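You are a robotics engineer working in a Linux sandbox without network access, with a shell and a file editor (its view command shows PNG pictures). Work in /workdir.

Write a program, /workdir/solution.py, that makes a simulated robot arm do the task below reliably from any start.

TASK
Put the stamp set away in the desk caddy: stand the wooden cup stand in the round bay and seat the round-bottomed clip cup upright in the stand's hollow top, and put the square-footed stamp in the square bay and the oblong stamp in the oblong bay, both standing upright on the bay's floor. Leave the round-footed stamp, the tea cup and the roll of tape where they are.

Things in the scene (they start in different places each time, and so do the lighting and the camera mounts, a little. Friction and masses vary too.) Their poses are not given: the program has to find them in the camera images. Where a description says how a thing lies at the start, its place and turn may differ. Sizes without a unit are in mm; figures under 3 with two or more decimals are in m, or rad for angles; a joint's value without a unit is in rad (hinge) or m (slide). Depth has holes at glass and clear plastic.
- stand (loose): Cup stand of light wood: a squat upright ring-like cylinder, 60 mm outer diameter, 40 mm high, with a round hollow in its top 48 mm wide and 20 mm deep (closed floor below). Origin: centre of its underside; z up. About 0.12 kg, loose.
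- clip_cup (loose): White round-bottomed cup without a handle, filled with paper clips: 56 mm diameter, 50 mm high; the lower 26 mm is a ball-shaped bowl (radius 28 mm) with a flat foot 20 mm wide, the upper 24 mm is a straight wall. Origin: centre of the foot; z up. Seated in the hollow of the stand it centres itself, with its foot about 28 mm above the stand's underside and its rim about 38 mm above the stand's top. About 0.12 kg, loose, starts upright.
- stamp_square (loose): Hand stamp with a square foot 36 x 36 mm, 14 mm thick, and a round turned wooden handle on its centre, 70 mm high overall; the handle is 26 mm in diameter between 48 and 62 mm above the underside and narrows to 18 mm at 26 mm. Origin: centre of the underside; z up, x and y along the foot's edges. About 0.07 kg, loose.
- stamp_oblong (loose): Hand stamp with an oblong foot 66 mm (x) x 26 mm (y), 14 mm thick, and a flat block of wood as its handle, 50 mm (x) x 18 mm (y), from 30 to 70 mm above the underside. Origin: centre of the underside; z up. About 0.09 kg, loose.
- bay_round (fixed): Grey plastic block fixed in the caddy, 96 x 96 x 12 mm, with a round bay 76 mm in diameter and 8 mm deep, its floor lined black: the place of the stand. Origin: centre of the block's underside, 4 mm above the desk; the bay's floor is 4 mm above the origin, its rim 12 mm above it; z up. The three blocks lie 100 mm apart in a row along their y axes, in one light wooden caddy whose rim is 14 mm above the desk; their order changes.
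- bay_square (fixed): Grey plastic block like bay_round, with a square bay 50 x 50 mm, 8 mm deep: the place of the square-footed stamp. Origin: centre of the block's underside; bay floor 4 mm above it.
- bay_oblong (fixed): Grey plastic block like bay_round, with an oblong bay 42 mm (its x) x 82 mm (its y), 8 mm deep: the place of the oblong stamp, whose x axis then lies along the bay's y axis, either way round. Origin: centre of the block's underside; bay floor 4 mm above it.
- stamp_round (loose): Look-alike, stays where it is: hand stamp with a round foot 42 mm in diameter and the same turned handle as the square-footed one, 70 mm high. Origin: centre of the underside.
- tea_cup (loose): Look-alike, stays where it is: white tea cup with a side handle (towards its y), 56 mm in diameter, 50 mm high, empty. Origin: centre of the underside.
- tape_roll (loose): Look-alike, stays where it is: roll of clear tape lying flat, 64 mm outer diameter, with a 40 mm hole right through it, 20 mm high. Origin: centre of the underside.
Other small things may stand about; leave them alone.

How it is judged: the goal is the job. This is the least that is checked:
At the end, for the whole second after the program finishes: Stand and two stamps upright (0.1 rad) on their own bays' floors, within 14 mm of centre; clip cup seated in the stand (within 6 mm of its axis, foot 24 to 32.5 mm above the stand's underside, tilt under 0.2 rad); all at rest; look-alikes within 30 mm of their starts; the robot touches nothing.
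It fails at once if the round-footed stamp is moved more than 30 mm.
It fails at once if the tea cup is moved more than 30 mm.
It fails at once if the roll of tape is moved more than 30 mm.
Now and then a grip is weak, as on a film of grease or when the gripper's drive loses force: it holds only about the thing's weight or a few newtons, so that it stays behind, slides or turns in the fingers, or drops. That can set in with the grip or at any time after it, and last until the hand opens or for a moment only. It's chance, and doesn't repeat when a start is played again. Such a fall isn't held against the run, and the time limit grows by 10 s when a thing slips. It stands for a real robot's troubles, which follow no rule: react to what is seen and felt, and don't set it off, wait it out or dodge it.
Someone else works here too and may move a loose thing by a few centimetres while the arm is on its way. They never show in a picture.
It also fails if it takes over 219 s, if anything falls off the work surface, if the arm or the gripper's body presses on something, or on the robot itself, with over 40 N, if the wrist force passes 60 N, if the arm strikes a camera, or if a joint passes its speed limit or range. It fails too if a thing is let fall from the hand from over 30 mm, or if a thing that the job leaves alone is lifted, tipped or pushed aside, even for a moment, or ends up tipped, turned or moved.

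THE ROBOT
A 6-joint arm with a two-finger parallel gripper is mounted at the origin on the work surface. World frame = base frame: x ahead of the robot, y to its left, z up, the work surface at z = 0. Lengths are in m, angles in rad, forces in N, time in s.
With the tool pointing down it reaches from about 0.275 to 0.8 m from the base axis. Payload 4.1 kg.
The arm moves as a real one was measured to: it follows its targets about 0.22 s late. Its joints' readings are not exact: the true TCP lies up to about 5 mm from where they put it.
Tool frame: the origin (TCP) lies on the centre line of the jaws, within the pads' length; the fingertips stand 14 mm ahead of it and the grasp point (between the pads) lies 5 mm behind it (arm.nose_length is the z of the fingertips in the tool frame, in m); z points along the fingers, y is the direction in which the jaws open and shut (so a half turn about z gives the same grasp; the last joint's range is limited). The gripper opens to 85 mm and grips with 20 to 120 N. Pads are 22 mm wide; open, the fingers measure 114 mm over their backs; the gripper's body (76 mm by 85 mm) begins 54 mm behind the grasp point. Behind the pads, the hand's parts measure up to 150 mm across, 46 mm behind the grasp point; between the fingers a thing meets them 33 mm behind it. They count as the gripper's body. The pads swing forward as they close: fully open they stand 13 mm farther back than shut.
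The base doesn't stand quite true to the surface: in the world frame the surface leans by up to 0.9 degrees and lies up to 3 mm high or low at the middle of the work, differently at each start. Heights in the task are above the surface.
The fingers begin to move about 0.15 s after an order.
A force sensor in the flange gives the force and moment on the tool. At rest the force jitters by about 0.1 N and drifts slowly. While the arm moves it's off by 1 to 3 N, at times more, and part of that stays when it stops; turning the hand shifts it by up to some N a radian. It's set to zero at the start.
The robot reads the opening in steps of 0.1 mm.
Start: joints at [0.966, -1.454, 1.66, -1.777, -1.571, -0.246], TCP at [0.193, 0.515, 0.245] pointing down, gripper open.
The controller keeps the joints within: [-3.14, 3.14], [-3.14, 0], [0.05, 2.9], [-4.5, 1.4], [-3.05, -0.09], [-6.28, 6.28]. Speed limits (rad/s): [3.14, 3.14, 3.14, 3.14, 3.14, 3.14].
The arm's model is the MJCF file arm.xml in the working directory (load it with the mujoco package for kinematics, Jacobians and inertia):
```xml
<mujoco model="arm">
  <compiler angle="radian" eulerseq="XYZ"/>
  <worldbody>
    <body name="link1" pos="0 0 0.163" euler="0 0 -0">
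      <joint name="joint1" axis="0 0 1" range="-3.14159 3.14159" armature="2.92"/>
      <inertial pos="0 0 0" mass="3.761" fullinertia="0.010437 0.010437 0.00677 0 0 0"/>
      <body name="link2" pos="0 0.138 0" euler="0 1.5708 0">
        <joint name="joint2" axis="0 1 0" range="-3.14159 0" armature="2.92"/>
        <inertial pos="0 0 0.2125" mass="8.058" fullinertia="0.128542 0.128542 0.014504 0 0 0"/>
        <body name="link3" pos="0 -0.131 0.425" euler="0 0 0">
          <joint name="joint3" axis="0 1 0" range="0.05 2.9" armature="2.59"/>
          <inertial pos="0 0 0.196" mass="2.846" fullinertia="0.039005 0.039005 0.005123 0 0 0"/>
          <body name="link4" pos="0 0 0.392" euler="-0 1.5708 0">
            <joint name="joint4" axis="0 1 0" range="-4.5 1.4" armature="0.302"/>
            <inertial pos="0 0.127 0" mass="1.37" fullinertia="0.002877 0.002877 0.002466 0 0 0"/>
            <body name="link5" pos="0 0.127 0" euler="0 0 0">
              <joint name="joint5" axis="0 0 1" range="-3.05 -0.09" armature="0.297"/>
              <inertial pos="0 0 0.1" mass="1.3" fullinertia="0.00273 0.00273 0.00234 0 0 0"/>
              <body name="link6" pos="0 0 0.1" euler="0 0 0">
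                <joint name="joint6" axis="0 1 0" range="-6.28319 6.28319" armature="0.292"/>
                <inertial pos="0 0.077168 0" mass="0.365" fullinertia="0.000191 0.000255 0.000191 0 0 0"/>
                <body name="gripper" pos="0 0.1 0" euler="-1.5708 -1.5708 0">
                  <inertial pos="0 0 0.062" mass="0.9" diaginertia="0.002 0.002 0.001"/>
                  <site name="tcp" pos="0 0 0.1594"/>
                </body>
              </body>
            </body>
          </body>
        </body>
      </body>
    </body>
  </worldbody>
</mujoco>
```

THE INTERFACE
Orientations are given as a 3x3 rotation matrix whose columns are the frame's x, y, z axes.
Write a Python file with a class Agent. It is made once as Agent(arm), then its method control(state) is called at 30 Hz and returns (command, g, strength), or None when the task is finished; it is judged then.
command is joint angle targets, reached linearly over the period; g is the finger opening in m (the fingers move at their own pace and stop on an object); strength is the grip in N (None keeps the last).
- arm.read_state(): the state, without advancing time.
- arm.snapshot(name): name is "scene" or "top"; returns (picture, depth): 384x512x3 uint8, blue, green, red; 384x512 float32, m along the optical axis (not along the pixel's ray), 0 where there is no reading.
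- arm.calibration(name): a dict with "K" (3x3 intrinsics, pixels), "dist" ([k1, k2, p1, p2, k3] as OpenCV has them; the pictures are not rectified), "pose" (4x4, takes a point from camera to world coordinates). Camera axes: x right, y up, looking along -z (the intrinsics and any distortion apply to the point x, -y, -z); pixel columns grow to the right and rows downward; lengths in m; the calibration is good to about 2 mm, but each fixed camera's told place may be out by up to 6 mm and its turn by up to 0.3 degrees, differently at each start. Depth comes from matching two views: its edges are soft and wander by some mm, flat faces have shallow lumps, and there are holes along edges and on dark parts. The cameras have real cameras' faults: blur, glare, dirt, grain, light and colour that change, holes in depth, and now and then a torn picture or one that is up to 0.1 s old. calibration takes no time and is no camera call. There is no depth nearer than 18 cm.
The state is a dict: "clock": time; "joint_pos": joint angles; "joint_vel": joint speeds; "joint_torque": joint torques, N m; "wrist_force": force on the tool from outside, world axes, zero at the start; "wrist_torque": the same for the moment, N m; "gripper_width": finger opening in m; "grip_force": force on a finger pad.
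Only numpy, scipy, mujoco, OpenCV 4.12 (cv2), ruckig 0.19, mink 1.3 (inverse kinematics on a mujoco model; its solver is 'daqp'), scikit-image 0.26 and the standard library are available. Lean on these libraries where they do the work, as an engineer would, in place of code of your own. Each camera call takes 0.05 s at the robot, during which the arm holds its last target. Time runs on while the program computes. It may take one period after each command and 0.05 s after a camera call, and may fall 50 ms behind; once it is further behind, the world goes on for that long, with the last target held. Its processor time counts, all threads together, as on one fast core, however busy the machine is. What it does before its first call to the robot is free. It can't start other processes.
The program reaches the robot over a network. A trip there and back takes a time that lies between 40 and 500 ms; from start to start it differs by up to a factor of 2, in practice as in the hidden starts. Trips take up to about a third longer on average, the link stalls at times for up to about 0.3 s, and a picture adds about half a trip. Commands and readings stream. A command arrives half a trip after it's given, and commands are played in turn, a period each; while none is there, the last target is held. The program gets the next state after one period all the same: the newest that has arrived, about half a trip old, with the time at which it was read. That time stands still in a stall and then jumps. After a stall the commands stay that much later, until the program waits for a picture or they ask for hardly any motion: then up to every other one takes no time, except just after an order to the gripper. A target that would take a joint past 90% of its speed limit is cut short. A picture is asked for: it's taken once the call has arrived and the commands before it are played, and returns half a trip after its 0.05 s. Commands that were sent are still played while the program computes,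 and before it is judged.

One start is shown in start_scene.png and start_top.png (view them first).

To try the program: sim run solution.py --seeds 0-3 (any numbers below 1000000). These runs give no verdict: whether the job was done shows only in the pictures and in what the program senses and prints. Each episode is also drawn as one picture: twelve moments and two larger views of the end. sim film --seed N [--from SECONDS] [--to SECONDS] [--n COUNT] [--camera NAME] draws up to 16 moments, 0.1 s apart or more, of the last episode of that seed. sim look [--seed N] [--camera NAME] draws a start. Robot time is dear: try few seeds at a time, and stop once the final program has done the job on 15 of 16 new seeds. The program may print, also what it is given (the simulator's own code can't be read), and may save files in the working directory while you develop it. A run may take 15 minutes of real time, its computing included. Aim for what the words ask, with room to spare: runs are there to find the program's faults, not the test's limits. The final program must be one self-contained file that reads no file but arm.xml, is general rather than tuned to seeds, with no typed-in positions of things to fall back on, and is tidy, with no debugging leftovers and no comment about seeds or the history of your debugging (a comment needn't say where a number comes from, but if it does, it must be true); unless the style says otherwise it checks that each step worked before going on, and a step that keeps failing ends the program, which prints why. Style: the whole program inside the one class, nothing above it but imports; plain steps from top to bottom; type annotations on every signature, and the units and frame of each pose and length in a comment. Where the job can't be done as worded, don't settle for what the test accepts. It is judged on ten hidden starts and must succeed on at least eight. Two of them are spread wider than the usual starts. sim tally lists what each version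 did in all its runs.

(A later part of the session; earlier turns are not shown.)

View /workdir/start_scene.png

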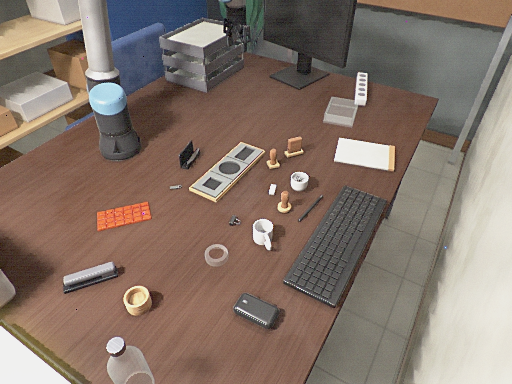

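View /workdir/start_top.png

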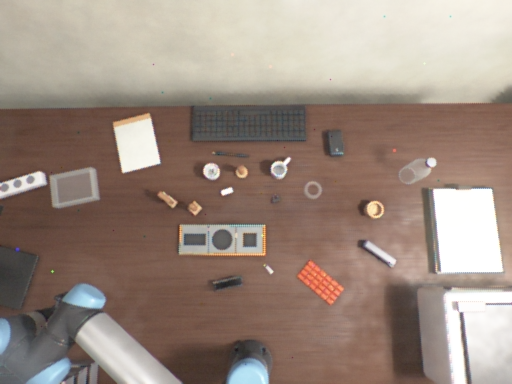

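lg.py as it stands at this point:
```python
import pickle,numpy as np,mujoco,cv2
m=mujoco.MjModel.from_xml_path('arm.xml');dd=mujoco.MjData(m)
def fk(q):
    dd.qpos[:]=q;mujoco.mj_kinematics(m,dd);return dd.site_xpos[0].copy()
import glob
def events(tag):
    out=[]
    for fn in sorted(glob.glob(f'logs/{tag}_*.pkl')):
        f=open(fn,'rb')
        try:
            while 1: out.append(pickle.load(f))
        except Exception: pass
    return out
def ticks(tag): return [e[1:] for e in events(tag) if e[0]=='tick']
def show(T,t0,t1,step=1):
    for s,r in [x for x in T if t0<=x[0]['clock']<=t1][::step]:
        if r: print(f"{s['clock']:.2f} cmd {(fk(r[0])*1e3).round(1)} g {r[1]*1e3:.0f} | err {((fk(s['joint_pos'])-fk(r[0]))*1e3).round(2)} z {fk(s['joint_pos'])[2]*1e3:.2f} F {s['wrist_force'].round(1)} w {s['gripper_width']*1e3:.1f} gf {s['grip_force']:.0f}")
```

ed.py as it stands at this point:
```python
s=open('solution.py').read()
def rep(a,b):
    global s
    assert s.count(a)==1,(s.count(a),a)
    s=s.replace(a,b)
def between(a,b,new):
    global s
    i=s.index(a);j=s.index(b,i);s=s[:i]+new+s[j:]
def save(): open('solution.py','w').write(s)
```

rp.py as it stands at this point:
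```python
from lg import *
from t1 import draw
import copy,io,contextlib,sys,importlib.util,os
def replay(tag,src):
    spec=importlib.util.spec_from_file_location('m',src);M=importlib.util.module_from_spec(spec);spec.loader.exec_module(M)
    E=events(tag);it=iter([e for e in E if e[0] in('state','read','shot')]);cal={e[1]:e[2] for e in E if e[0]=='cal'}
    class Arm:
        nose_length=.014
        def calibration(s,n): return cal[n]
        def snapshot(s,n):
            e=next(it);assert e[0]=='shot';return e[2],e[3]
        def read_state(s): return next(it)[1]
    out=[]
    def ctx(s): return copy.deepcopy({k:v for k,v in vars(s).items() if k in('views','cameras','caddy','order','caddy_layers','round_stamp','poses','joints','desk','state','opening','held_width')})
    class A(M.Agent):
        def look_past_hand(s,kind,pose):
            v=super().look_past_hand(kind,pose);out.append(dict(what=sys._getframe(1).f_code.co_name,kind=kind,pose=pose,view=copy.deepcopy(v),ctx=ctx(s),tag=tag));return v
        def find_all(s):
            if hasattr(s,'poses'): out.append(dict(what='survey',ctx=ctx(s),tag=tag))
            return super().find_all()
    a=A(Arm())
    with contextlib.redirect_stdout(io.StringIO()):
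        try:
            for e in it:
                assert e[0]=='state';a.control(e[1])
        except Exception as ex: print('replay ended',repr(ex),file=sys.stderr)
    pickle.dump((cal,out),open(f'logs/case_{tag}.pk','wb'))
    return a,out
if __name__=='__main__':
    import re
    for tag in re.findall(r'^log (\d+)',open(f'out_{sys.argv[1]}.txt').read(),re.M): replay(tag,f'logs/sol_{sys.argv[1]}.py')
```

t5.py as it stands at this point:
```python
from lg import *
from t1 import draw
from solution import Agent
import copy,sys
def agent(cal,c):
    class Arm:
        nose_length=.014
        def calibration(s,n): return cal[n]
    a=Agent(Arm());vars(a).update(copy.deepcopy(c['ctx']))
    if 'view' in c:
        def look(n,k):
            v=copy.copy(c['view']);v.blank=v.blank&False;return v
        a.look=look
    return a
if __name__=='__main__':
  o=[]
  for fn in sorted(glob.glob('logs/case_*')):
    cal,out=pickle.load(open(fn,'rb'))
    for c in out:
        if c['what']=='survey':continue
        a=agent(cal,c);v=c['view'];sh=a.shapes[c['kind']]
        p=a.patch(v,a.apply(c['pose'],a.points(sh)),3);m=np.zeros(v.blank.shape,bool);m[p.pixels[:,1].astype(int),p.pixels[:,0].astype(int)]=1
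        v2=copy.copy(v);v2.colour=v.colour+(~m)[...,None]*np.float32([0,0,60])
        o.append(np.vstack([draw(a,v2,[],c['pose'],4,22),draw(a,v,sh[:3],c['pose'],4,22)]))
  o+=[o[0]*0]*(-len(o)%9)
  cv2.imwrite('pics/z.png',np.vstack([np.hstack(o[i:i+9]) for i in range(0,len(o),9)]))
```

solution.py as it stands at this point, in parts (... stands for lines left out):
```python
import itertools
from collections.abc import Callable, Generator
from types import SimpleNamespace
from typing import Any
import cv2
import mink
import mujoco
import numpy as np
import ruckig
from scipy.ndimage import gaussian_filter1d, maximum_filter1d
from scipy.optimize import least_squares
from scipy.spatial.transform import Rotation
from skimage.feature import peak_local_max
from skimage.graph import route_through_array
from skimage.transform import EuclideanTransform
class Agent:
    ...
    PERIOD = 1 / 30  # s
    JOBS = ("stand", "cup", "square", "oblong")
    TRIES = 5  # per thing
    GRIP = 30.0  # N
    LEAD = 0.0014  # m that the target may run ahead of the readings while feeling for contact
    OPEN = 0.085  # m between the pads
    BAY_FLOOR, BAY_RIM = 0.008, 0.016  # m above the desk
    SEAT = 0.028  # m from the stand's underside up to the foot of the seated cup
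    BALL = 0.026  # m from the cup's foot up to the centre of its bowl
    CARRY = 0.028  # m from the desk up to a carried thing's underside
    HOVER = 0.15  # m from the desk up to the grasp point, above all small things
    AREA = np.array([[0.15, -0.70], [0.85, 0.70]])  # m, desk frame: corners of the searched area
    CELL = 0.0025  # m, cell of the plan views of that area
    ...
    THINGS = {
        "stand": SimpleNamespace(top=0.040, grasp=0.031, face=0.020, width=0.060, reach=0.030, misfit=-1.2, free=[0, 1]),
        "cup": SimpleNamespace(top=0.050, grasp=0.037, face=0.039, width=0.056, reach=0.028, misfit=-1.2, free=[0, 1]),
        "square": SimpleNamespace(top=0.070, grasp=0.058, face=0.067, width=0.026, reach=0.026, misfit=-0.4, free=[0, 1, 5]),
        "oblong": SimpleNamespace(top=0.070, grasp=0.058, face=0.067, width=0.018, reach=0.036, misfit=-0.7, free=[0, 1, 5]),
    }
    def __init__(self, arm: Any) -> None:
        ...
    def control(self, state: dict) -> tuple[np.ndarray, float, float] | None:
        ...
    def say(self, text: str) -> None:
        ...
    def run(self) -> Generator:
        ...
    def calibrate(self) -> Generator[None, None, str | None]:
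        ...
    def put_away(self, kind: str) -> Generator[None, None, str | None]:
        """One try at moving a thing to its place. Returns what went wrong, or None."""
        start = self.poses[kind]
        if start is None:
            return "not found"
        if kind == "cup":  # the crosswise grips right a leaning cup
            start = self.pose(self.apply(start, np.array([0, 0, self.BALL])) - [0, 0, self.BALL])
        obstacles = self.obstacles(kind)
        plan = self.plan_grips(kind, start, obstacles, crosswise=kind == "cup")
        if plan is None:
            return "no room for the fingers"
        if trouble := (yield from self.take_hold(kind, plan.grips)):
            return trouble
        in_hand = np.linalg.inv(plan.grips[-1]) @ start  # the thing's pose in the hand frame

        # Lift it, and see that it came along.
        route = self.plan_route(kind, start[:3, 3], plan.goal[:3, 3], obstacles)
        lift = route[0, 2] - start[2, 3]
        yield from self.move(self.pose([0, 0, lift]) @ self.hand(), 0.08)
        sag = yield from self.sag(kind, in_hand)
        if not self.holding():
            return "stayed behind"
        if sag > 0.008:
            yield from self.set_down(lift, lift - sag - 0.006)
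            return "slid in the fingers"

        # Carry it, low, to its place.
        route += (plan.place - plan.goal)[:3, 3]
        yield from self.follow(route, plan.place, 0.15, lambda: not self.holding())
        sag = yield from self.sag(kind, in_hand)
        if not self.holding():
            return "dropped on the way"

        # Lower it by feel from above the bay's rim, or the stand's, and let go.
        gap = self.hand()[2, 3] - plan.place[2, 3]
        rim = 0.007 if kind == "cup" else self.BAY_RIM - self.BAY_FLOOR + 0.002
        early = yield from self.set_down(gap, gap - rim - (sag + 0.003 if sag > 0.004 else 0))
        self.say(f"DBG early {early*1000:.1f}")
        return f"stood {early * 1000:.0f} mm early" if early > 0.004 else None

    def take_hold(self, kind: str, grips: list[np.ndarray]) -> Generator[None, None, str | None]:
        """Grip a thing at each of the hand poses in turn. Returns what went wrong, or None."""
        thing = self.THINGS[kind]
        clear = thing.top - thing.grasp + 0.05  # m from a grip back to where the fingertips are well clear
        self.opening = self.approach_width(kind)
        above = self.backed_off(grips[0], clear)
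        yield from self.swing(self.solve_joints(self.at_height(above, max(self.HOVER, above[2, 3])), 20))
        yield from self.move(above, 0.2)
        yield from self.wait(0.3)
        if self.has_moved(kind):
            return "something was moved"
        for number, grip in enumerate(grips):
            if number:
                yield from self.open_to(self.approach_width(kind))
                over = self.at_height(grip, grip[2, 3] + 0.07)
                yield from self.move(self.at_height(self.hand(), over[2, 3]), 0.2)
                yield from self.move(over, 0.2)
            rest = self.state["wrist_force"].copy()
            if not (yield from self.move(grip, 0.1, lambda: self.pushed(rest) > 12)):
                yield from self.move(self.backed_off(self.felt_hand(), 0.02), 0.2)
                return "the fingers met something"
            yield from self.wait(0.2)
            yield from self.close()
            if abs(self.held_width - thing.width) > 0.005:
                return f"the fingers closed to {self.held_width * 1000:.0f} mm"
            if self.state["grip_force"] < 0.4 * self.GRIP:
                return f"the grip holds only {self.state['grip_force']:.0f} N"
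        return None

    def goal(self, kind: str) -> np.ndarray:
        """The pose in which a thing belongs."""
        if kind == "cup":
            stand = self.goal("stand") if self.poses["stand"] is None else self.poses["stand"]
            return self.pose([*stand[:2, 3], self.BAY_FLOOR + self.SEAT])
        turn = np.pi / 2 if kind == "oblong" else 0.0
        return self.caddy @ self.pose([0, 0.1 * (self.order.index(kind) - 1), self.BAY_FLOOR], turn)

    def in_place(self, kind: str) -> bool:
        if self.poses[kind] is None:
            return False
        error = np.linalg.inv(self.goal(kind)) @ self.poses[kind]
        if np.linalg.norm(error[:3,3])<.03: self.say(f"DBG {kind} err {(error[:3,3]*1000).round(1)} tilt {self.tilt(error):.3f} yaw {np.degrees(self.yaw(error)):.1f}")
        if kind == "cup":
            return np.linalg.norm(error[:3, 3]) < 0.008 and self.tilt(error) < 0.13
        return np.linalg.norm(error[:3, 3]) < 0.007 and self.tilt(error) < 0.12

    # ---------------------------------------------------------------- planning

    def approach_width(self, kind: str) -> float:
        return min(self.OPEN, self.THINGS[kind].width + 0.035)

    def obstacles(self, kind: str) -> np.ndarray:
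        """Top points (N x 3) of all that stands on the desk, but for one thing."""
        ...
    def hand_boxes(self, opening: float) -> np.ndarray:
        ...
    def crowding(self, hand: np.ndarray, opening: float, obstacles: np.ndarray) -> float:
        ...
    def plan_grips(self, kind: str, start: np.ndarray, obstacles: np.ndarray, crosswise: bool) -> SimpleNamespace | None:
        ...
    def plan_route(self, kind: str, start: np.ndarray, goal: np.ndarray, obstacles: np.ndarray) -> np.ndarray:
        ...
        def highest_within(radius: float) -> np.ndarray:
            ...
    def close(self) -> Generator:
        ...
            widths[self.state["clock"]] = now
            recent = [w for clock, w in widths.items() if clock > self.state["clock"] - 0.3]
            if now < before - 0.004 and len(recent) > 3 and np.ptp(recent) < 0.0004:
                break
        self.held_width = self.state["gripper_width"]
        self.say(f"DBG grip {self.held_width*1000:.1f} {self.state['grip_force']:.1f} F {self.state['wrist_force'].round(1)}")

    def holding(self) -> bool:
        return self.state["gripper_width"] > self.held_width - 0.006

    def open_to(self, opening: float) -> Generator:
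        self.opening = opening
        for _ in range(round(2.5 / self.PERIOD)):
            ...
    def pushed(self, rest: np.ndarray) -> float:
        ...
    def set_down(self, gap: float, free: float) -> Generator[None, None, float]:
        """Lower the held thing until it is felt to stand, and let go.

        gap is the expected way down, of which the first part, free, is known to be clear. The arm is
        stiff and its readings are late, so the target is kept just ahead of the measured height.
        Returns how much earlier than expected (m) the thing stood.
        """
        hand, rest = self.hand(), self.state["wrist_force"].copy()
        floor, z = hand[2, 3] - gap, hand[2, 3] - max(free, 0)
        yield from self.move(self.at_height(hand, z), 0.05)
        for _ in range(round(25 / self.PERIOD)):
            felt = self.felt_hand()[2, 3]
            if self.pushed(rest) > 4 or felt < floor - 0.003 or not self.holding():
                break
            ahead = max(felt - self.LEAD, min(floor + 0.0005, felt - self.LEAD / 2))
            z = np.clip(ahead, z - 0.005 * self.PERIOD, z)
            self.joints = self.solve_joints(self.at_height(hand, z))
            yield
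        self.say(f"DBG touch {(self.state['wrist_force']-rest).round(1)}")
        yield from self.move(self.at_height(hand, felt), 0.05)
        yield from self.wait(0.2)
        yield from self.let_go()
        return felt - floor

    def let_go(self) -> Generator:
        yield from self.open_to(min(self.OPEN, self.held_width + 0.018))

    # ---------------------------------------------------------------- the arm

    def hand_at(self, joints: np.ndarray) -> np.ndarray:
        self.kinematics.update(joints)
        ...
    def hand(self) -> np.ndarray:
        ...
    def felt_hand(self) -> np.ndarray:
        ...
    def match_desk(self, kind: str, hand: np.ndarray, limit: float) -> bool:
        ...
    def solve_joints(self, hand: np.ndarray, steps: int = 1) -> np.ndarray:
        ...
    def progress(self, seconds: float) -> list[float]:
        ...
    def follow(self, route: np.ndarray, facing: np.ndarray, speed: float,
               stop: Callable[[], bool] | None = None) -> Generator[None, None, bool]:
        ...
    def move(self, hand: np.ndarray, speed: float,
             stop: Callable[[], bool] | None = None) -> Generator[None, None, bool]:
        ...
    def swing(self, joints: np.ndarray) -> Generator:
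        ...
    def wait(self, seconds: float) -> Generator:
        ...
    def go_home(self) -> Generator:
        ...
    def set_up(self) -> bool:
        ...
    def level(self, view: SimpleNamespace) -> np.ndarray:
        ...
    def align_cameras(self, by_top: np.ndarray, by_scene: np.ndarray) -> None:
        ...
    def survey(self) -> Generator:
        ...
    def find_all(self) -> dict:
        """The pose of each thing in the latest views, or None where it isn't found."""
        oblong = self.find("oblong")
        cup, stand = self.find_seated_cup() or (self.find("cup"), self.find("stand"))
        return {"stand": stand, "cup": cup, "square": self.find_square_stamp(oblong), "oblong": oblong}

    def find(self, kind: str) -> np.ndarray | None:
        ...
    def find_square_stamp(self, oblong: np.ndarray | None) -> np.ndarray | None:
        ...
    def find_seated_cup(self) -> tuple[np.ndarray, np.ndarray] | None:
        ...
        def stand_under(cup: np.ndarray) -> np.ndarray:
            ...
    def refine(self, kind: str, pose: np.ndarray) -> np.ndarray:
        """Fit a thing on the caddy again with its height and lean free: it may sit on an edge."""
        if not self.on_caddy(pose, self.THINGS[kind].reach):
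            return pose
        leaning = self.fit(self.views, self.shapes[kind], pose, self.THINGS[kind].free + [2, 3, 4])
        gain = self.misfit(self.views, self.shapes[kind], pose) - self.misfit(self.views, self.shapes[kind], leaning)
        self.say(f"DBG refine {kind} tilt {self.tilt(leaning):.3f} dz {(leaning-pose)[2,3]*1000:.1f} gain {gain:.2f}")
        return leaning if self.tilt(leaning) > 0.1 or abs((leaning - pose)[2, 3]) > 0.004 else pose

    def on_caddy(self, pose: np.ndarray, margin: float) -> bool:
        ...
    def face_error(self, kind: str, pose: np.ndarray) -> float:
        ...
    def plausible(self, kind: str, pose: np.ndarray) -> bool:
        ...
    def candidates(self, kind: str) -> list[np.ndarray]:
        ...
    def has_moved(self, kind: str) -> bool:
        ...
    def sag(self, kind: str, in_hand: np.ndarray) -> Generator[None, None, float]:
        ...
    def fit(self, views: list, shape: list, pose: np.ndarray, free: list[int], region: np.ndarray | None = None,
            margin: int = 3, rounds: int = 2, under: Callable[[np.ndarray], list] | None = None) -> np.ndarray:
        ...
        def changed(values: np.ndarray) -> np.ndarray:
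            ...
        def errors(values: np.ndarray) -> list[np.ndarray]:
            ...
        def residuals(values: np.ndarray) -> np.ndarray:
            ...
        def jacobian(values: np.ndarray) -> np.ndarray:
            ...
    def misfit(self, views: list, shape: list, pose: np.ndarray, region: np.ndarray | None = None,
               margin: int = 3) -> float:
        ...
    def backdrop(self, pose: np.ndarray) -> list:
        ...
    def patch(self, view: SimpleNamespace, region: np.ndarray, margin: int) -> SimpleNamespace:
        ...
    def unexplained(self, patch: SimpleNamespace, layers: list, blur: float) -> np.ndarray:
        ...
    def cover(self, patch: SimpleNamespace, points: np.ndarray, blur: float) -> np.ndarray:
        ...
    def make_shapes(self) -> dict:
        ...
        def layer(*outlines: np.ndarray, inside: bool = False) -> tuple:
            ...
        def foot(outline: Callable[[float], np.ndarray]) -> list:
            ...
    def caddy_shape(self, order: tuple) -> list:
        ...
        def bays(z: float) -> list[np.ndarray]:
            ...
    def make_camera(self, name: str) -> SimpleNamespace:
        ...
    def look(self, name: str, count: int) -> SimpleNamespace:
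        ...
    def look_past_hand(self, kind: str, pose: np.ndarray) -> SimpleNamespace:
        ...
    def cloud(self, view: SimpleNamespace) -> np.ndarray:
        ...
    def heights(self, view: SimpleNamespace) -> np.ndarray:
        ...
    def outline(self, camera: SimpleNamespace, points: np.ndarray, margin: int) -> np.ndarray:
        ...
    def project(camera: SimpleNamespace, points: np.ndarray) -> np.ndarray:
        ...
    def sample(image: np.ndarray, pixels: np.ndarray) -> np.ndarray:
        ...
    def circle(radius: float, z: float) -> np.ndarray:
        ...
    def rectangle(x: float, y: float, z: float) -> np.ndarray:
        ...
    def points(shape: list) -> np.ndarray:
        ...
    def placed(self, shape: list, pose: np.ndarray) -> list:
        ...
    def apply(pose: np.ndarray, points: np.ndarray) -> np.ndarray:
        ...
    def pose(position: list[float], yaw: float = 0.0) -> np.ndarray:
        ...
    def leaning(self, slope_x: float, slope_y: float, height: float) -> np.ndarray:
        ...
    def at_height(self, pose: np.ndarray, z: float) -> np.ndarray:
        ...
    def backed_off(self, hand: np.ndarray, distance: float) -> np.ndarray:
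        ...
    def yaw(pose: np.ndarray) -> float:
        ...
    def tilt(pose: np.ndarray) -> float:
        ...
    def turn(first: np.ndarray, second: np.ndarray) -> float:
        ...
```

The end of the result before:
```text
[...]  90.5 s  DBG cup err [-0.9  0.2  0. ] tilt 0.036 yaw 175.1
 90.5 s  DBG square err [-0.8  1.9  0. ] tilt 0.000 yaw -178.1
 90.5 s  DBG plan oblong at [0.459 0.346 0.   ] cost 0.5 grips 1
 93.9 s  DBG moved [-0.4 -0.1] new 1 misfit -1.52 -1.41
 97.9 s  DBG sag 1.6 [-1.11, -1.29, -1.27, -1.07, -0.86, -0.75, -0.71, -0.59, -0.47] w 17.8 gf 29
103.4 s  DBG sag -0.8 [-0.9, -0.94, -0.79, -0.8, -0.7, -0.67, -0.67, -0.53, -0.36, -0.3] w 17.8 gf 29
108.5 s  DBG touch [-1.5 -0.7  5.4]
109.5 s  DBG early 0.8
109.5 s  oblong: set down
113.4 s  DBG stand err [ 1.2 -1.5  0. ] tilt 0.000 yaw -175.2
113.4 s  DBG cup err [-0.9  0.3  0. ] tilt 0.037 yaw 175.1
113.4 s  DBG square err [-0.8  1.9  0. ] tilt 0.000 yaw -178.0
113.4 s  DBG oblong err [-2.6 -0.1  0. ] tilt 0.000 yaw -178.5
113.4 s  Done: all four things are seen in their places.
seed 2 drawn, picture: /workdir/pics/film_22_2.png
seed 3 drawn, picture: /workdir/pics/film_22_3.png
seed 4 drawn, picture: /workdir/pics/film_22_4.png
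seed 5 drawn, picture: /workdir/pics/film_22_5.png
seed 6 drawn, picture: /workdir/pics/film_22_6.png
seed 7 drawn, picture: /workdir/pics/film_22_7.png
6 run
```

```bash
cd /workdir; rm logs/case*; python rp.py 2-7; grep -e refine out_2-7.txt | awk '{print $5,$7,$9,$11}' | tr '\n' ';'; cat > t6.py <<'E'
from t5 import *
cal,out=pickle.load(open(f'logs/case_{sys.argv[1]}.pk','rb'));S=[c for c in out if c['what']=='survey']
o=[]
for i in map(int,sys.argv[2:]):
    a=agent(cal,S[i]);P=a.find_all()
    sh=[([a.apply(np.linalg.inv(a.caddy),x) for x in ps],0) for k,p in P.items() if p is not None for ps,_ in a.placed(a.shapes[k],p)]
    o.append(np.hstack([draw(a,v,s,a.caddy,5,48) for v in a.views for s in([],sh)]))
cv2.imwrite('pics/z.png',np.vstack(o))
E
python t6.py 20420004 3 4 5 >/dev/null; python -c "
from lg import *
T=ticks(20420004);show(T,116.5,132,9)" | cut -c1-130
```

View /workdir/pics/z.png

```text
stand 0.026 0.0 0.02;square 0.048 0.1 0.01;oblong 0.014 -0.7 0.08;square 0.038 0.1 -0.01;stand 0.049 -0.3 0.03;square 0.049 -0.5 0.01;oblong 0.089 -0.2 0.03;square 0.046 -0.5 0.01;stand 0.027 2.0 0.02;square 0.069 2.3 -0.00;oblong 0.077 -1.6 -0.03;square 0.072 2.2 -0.01;stand 0.022 0.8 0.00;square 0.120 0.5 0.02;oblong 0.026 -0.5 -0.05;square 0.123 0.7 0.03;oblong 0.022 -1.0 -0.04;square 0.145 -0.0 0.02;oblong 0.025 -0.4 -0.02;square 0.137 -0.5 0.02;oblong 0.023 -0.9 -0.04;square 0.168 0.8 0.02;oblong 0.029 -0.9 -0.00;square 0.151 -0.2 0.01;stand 0.029 -0.1 0.01;square 0.065 -2.0 0.07;oblong 0.091 -1.0 0.01;square 0.067 -1.7 0.09;stand 0.035 -1.2 0.08;square 0.048 -1.0 0.06;oblong 0.056 -0.5 0.02;square 0.047 -1.0 0.06;116.58 cmd [ 529.4 -387.3   76.2] g 0 | err [-0.01 -0.09 -0.12] z 76.09 F [ 3.5 -1.3 -1.7] w 17.6 gf 30
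116.88 cmd [ 523.2 -369.1   76.5] g 0 | err [  6.21 -18.26  -0.37] z 76.09 F [ 3.4 -1.4 -1.6] w 17.6 gf 30
117.14 cmd [ 511.7 -326.9   77. ] g 0 | err [ 17.77 -60.49  -0.91] z 76.09 F [ 3.6 -1.5 -1.5] w 17.6 gf 30
117.48 cmd [ 525.2 -285.8   77.5] g 0 | err [  1.87 -93.9   -1.28] z 76.17 F [ 4.2 -2.3 -1.5] w 17.6 gf 30
117.76 cmd [ 556.  -253.3   77.7] g 0 | err [-38.46 -98.74  -1.11] z 76.64 F [ 4.  -1.2 -1.3] w 17.6 gf 29
118.08 cmd [ 576.8 -214.7   78.1] g 0 | err [-60.39 -91.88  -0.93] z 77.22 F [ 2.2 -2.3 -1.3] w 17.6 gf 29
118.37 cmd [ 570.7 -170.5   78.7] g 0 | err [ -32.12 -102.46   -1.19] z 77.51 F [ 2.6 -0.6 -1. ] w 17.6 gf 29
118.67 cmd [ 573.3 -125.8   79.2] g 0 | err [  -6.77 -112.8    -1.45] z 77.79 F [ 2.1 -0.8 -1.1] w 17.6 gf 29
118.97 cmd [573.4 -80.9  79.8] g 0 | err [   0.42 -117.4    -1.55] z 78.24 F [ 1.9  0.1 -1.3] w 17.6 gf 29
119.28 cmd [573.4 -36.1  80.3] g 0 | err [  -0.93 -119.08   -1.51] z 78.82 F [ 1.2 -0.8 -1. ] w 17.6 gf 29
119.58 cmd [572.1   8.7  80.9] g 0 | err [   1.37 -119.37   -1.54] z 79.33 F [ 1.3 -0.2 -1. ] w 17.6 gf 29
119.84 cmd [547.3  44.1  82.9] g 0 | err [  26.4  -116.34   -3.07] z 79.82 F [ 0.6 -0.3 -1.4] w 17.6 gf 29
120.12 cmd [504.9  58.3  84.1] g 0 | err [ 68.71 -88.22  -3.78] z 80.31 F [ 0.4 -0.7 -1.4] w 17.6 gf 29
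120.47 cmd [469.2  68.2  88.1] g 0 | err [ 97.01 -48.61  -6.95] z 81.17 F [ 0.8 -0.2 -1.1] w 17.6 gf 29
120.75 cmd [463.2  68.7  88.2] g 0 | err [ 73.81 -22.15  -5.12] z 83.11 F [ 0.5 -0.4 -1.2] w 17.6 gf 29
121.08 cmd [463.2  68.7  88.2] g 0 | err [29.64 -6.24 -2.02] z 86.21 F [-0.2 -0.  -0.5] w 17.6 gf 29
122.23 cmd [463.2  68.7  85.4] g 0 | err [-0.05 -0.02  2.75] z 88.16 F [-0.2 -0.8 -1.3] w 17.6 gf 29
122.55 cmd [463.2  68.8  74.8] g 0 | err [-0.02 -0.16 13.37] z 88.15 F [-0.3 -0.7 -1.4] w 17.6 gf 29
122.84 cmd [463.2  68.9  72. ] g 0 | err [ 0.   -0.18 15.58] z 87.55 F [-0.5 -0.6 -0.9] w 17.6 gf 29
123.15 cmd [463.2  68.9  72. ] g 0 | err [ 0.   -0.11  8.85] z 80.81 F [-0.7  0.2 -0.5] w 17.6 gf 29
123.42 cmd [463.2  68.9  72. ] g 0 | err [-0.08 -0.01  1.67] z 73.64 F [-0.8 -0.6 -0.6] w 17.6 gf 29
123.76 cmd [463.2  68.9  70.6] g 0 | err [-0.07 -0.    1.4 ] z 71.98 F [-0.6 -0.6 -0.8] w 17.6 gf 29
124.06 cmd [463.2  68.9  70.5] g 0 | err [-0.06 -0.01  1.4 ] z 71.89 F [-0.4 -0.5 -0.8] w 17.6 gf 29
124.34 cmd [463.2  68.9  69.8] g 0 | err [-0.06 -0.01  1.39] z 71.19 F [-0.6 -1.2 -0.4] w 17.6 gf 29
124.65 cmd [463.2  68.9  69.1] g 0 | err [-0.07 -0.    1.4 ] z 70.51 F [-0.7 -0.6 -0.6] w 17.6 gf 29
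124.95 cmd [463.2  68.9  68.9] g 0 | err [-0.05 -0.01  1.4 ] z 70.27 F [-0.9 -0.4 -0.5] w 17.6 gf 29
125.25 cmd [463.2  68.9  68. ] g 0 | err [-0.06 -0.01  1.4 ] z 69.36 F [-1.1 -0.6 -0.7] w 17.6 gf 29
125.56 cmd [463.2  68.9  67.6] g 0 | err [-0.07 -0.    1.4 ] z 68.96 F [-1.  -0.6 -0.8] w 17.6 gf 29
125.83 cmd [463.2  68.9  67. ] g 0 | err [-0.07 -0.01  1.4 ] z 68.42 F [-0.5 -0.7 -0.8] w 17.6 gf 29
126.16 cmd [463.2  68.9  66.3] g 0 | err [-0.06 -0.01  1.4 ] z 67.70 F [-0.5 -0.6 -1.2] w 17.6 gf 29
126.44 cmd [463.2  68.9  65.9] g 0 | err [-0.06 -0.01  1.4 ] z 67.28 F [-0.2 -0.6 -0.9] w 17.6 gf 29
126.76 cmd [463.1  68.9  65.2] g 0 | err [-0.06 -0.    1.4 ] z 66.58 F [-0.1 -0.7 -0.8] w 17.6 gf 29
127.05 cmd [463.1  68.9  64.7] g 0 | err [-0.06 -0.    1.4 ] z 66.07 F [-0.7 -0.6 -0.6] w 17.6 gf 29
127.34 cmd [463.1  68.9  64.2] g 0 | err [-0.06 -0.01  1.4 ] z 65.59 F [-0.7 -0.8 -0.6] w 17.6 gf 29
127.65 cmd [463.1  69.   63.5] g 0 | err [-0.07 -0.01  1.4 ] z 64.90 F [-0.7 -0.9 -1. ] w 17.6 gf 29
127.96 cmd [463.1  69.   63. ] g 0 | err [-0.06 -0.01  1.4 ] z 64.40 F [-0.5 -0.5 -0.8] w 17.6 gf 29
128.23 cmd [463.1  69.   62.5] g 0 | err [-0.06 -0.    1.35] z 63.81 F [-0.6 -0.7 -0.8] w 17.6 gf 29
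128.53 cmd [463.1  69.   62.6] g 0 | err [-0.02 -0.01  0.79] z 63.39 F [-3.8 -0.6  5.4] w 17.6 gf 30
128.82 cmd [463.1  69.   63.4] g 0 | err [ 0.08 -0.   -0.11] z 63.30 F [-9.3 -0.5 18.6] w 17.6 gf 32
129.16 cmd [463.1  69.   63.4] g 36 | err [ 0.14 -0.   -0.14] z 63.28 F [-12.3  -0.1  23.8] w 17.6 gf 33
129.44 cmd [463.1  69.   63.4] g 36 | err [-0.02  0.01 -0.03] z 63.38 F [-4.4 -0.9  6.2] w 17.6 gf 30
129.76 cmd [463.1  69.   63.4] g 36 | err [-0.   -0.   -0.01] z 63.41 F [-1.  -0.8  0.4] w 25.8 gf 0
130.06 cmd [463.2  68.8  76.7] g 36 | err [ -0.04   0.16 -13.32] z 63.41 F [-0.9 -0.8  0.1] w 35.5 gf 0
130.35 cmd [463.4  68.1 135.9] g 36 | err [ -0.23   0.88 -72.48] z 63.42 F [-0.7 -0.5  0.1] w 35.5 gf 0
130.64 cmd [463.5  67.7 165.7] g 36 | err [ -0.43   1.2  -99.61] z 66.12 F [-0.5 -0.3 -1.1] w 35.5 gf 0
130.95 cmd [463.7  90.7 169.6] g 36 | err [  0.08 -22.33 -66.35] z 103.26 F [-0.7  0.3 -1. ] w 35.5 gf 0
131.25 cmd [437.6 235.9 192.3] g 36 | err [  26.43 -168.04  -41.28] z 151.05 F [-0.9 -0.8 -0.4] w 35.5 gf 0
131.55 cmd [343.6 396.8 219.3] g 36 | err [ 120.02 -326.59  -54.33] z 165.01 F [-0.3 -1.4 -0.7] w 35.5 gf 0
131.82 cmd [216.9 501.7 241.7] g 36 | err [ 244.94 -376.9   -66.96] z 174.78 F [ 0.5 -2.4 -0.9] w 35.5 gf 0
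```

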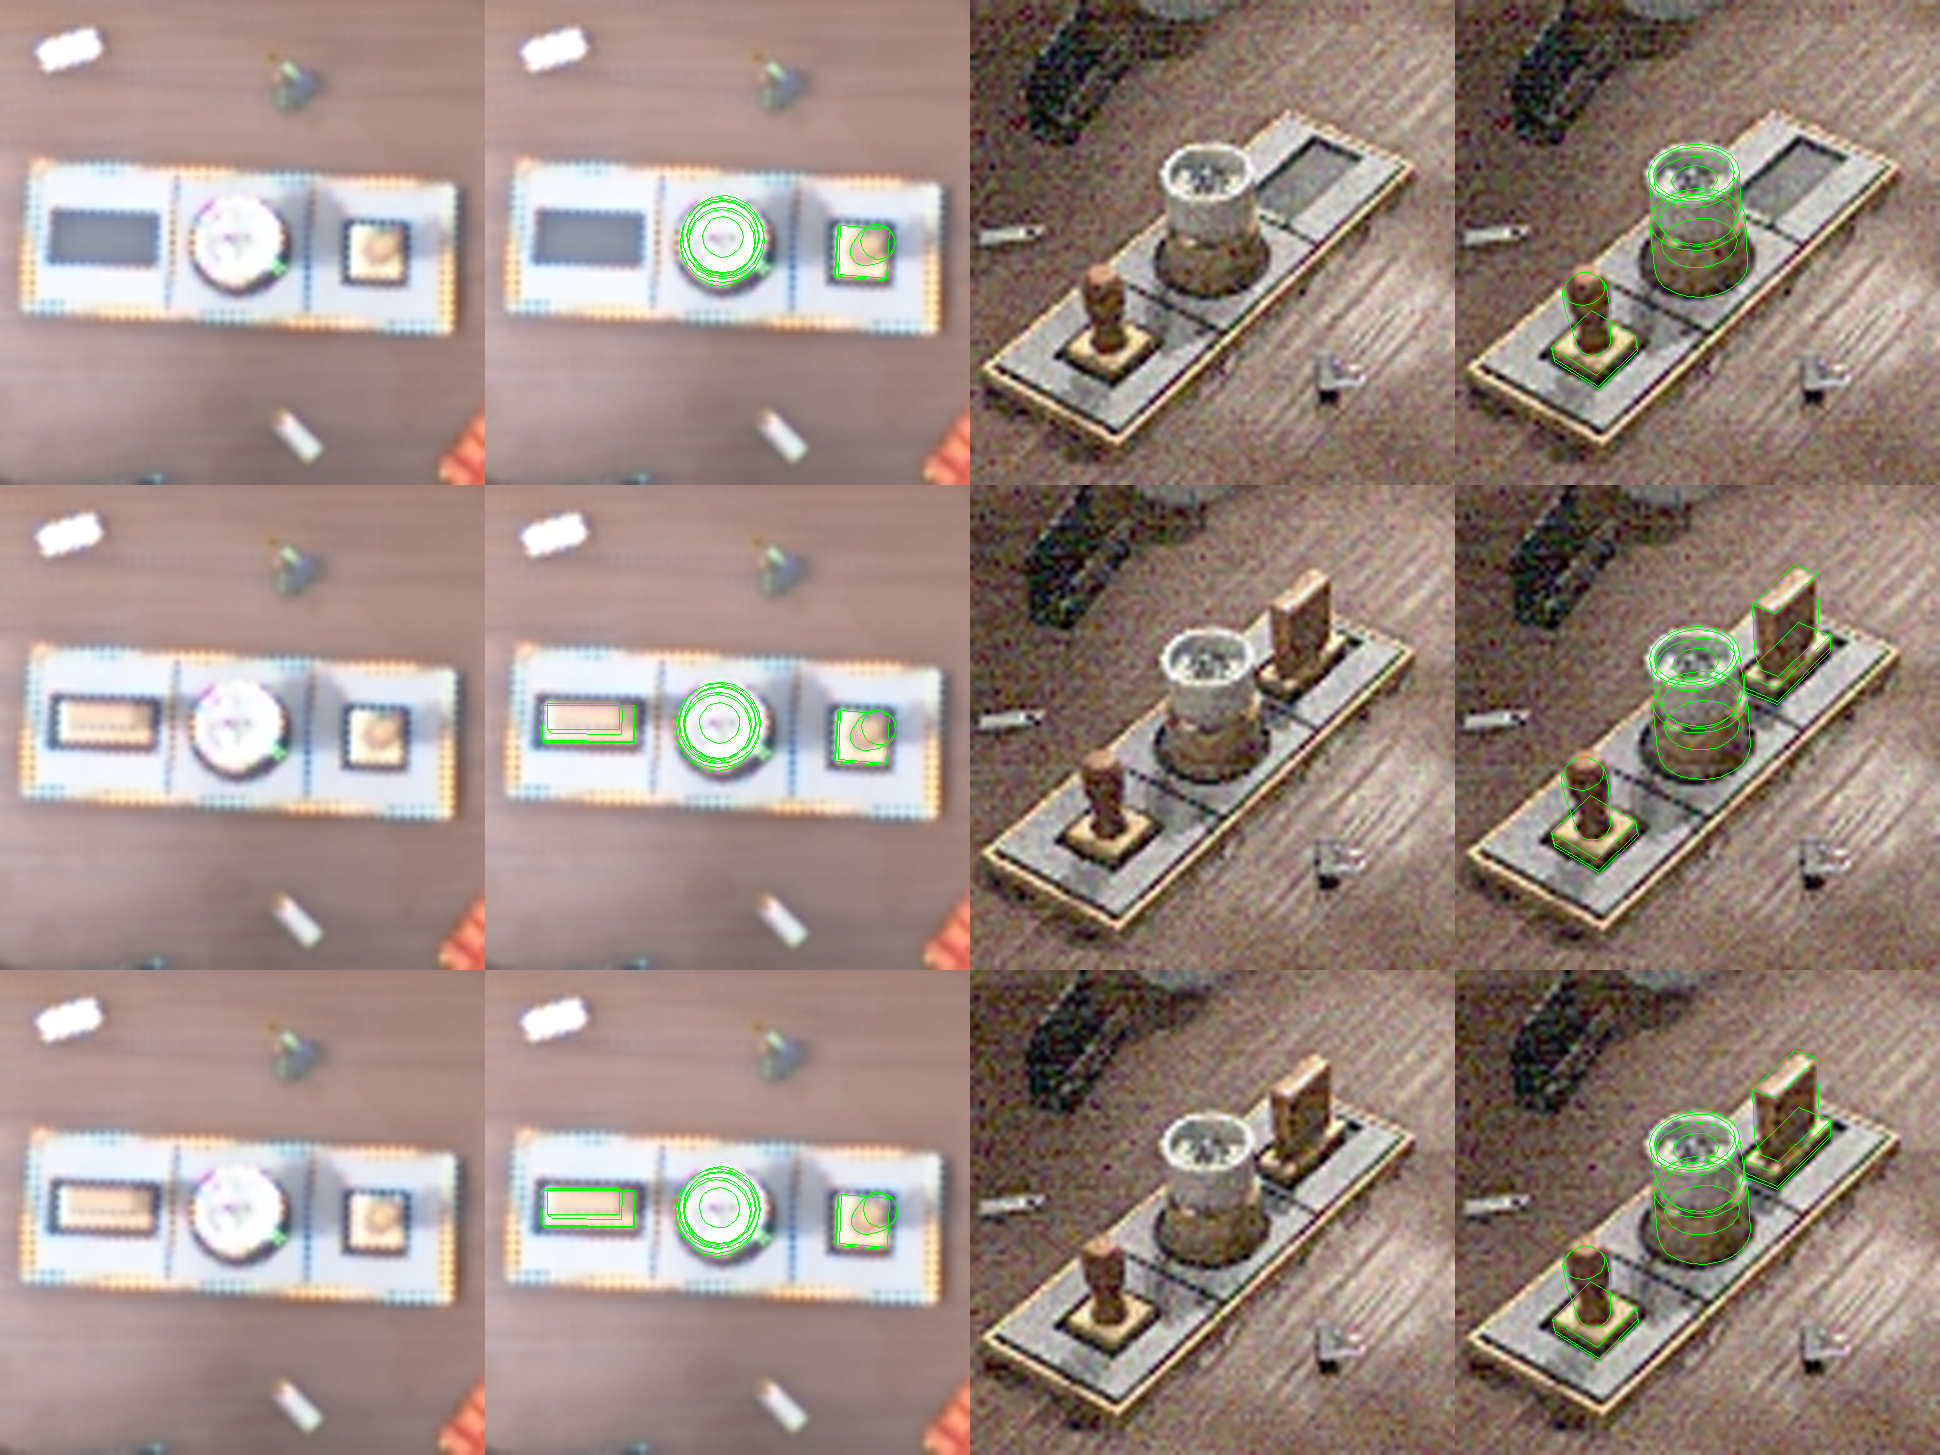

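```bash
cd /workdir; cat > gf.py <<'E'
from lg import *
import sys,re
for tag in re.findall(r'^log (\d+)',''.join(open(f'out_{x}.txt').read() for x in sys.argv[1:]),re.M):
    T=ticks(tag);seg=[];segs=[]
    for s,r in T:
        if r and r[1]==0: seg.append(s)
        elif seg: segs.append(seg);seg=[]
    for seg in segs:
        g=np.array([s['grip_force'] for s in seg]);w=np.array([s['gripper_width'] for s in seg])*1e3;t=np.array([s['clock'] for s in seg])
        i=np.argmax(g>0.5)+5
        if i<len(g) and (g[i:].min()<25 or np.ptp(w[i:])>2.5):
            print(tag,f'{t[i]:.1f}-{t[-1]:.1f}',' '.join(f'{a:.0f}/{b:.1f}' for a,b in zip(g[i-5::8],w[i-5::8])))
E
python gf.py 0-1 2-7
```

```text
20419939 15.8-16.2 34/57.7 9/58.3
20419939 111.1-123.0 34/17.4 33/17.4 18/17.7 18/17.7 18/17.7 18/17.7 18/17.7 18/17.7 18/17.7 18/17.7 18/17.7 18/17.7 18/17.7 18/17.7 18/17.7 18/17.7 18/17.7 18/17.7 18/17.7 18/17.7 18/17.7 18/17.7 18/17.7 18/17.7 18/17.7 18/17.7 18/17.7 18/17.7 18/17.7 18/17.7 18/17.7 18/17.7 18/17.7 18/17.7 19/17.7 19/17.7 19/17.7 19/17.7 18/17.7 18/17.7 18/17.7 18/17.7
20419857 27.1-27.4 33/60.0 10/60.7 4/61.0
20419857 69.8-83.8 31/55.0 32/55.0 32/55.0 32/55.0 32/55.0 32/55.0 34/54.9 40/54.7 40/54.7 40/54.7 40/54.7 40/54.7 40/54.7 40/54.7 40/54.7 40/54.7 40/54.7 40/54.7 40/54.7 40/54.7 40/54.7 40/54.7 40/54.7 40/54.7 40/54.7 40/54.7 40/54.7 40/54.7 40/54.7 40/54.7 40/54.7 40/54.7 40/54.7 40/54.7 40/54.7 40/54.7 40/54.7 40/54.7 40/54.7 40/54.7 40/54.7 40/54.7 40/54.7 40/54.7 40/54.7 40/54.7 40/54.7 41/54.7
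20420004 192.0-192.4 32/24.7 29/24.7 2/25.8
```

```bash
cd /workdir; python - <<'E'
from lg import *
for tag,t,p in((20419939,5.4,[.586,.148,0]),(20419951,6.3,[.569,.268,0])):
    T=ticks(tag)
    for s,r in T:
        if abs(s['clock']-t)<.09: x=fk(s['joint_pos']);print(tag,s['clock'],x.round(3),np.linalg.norm(x-p).round(3),np.linalg.norm((x-p)[:2]).round(3))
E
python - <<'E'
from ed import *
between("            yield from self.wait(0.2)\n            yield from self.close()","    def goal(self",'''            yield from self.wait(0.2)
            yield from self.close()
            for _ in range(2):
                if not self.firm():
                    self.say(f"{kind}: the grip holds only {self.state['grip_force']:.0f} N, gripping again")
                    yield from self.let_go()
                    yield from self.close()
            if abs(self.held_width - thing.width) > 0.005 or not self.firm():
                return f"the fingers closed to {self.held_width * 1000:.0f} mm with {self.state['grip_force']:.0f} N"
        return None

''')
rep("    def holding(self)",'''    def firm(self) -> bool:
        return self.state["grip_force"] > 0.4 * self.GRIP

    def holding(self)''')
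rep('''        if sag > 0.008:
            yield from self.set_down(lift, lift - sag - 0.006)
            return "slid in the fingers"''','''        if sag > 0.008 or not self.firm():
            yield from self.set_down(lift, lift - max(sag, 0) - 0.006)
            return "slid in the fingers"''')
rep('''        yield from self.follow(route, plan.place, 0.15, lambda: not self.holding())
''','''        if not (yield from self.follow(route, plan.place, 0.15, lambda: not self.holding())):
            return "dropped on the way"
''')
between('''        if kind == "cup":
            return np.linalg.norm(error''',"    # ---------------------------------------------------------------- planning",'''        if kind == "cup":
            return np.linalg.norm(error[:3, 3]) < 0.008 and self.tilt(error) < 0.13
        if kind == "stand" and self.seated:  # the cup hides it, and shows that it is on the bay's floor
            return np.linalg.norm(error[:3, 3]) < 0.011
        return self.tilt(error) < 0.08 and abs(error[2, 3]) < 0.004 and self.clear_of_walls(kind, self.poses[kind])

    def clear_of_walls(self, kind: str, pose: np.ndarray) -> bool:
        """Whether a thing's foot is inside its bay all round, so that it can't rest on the rim."""
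        foot = self.points(self.shapes[kind][:1])
        x, y, _ = self.apply(np.linalg.inv(self.goal(kind)) @ pose, foot[foot[:, 2] == 0]).T
        slack = {"stand": 0.038 - np.hypot(x, y), "square": 0.025 - np.maximum(abs(x), abs(y)),
                 "oblong": np.minimum(0.041 - abs(x), 0.021 - abs(y))}[kind]
        return bool(slack.min() > 0.001)

''')
rep('''        return leaning if self.tilt(leaning) > 0.1 or abs((leaning - pose)[2, 3]) > 0.004 else pose
''','''        if kind != "cup" and self.clear_of_walls(kind, pose) and self.clear_of_walls(kind, leaning):
            return pose
        return leaning if self.tilt(leaning) > 0.08 or abs((leaning - pose)[2, 3]) > 0.004 else pose
''')
rep('''        cup, stand = self.find_seated_cup() or (self.find("cup"), self.find("stand"))
''','''        self.seated = self.find_seated_cup()
        cup, stand = self.seated or (self.find("cup"), self.find("stand"))
''')
save()
E
cat > t7.py <<'E'
from t5 import *
import io,contextlib
for fn in sorted(glob.glob('logs/case_*')):
    cal,out=pickle.load(open(fn,'rb'));r=[]
    for c in out:
        if c['what']!='survey':continue
        a=agent(cal,c)
        with contextlib.redirect_stdout(io.StringIO()):
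            a.poses=a.find_all();r.append(''.join('?' if a.poses[k] is None else 'Y' if a.in_place(k) else '.' for k in a.JOBS))
    print(fn,*r)
E
OMP_NUM_THREADS=1 python t7.py
```

```text
20419939 5.3333 [0.524 0.276 0.172] 0.223 0.142
20419939 5.3667 [0.536 0.256 0.168] 0.206 0.119
20419939 5.3917 [0.544 0.242 0.165] 0.195 0.102
20419939 5.4333 [0.555 0.22  0.161] 0.179 0.078
20419939 5.4667 [0.562 0.205 0.158] 0.17 0.062
20419951 6.225 [0.353 0.462 0.21 ] 0.358 0.29
20419951 6.2667 [0.383 0.446 0.203] 0.328 0.257
20419951 6.3 [0.407 0.431 0.197] 0.303 0.23
20419951 6.3333 [0.429 0.415 0.191] 0.279 0.203
20419951 6.3667 [0.45  0.398 0.185] 0.256 0.176
logs/case_20419857.pk .... .... Y... YY.. YYY. YYYY
logs/case_20419939.pk .... .... .... Y... YY.. YYY. YYYY
logs/case_20419951.pk .... .... Y... YY.. YYY. YYYY
logs/case_20420004.pk .... Y... YY.. YYY. YYYY YYYY YYYY YYYY YYYY
logs/case_20618404.pk .... Y... YY.. YYY. YYYY
logs/case_20625104.pk .... Y... YY.. YYY. YYYY
```

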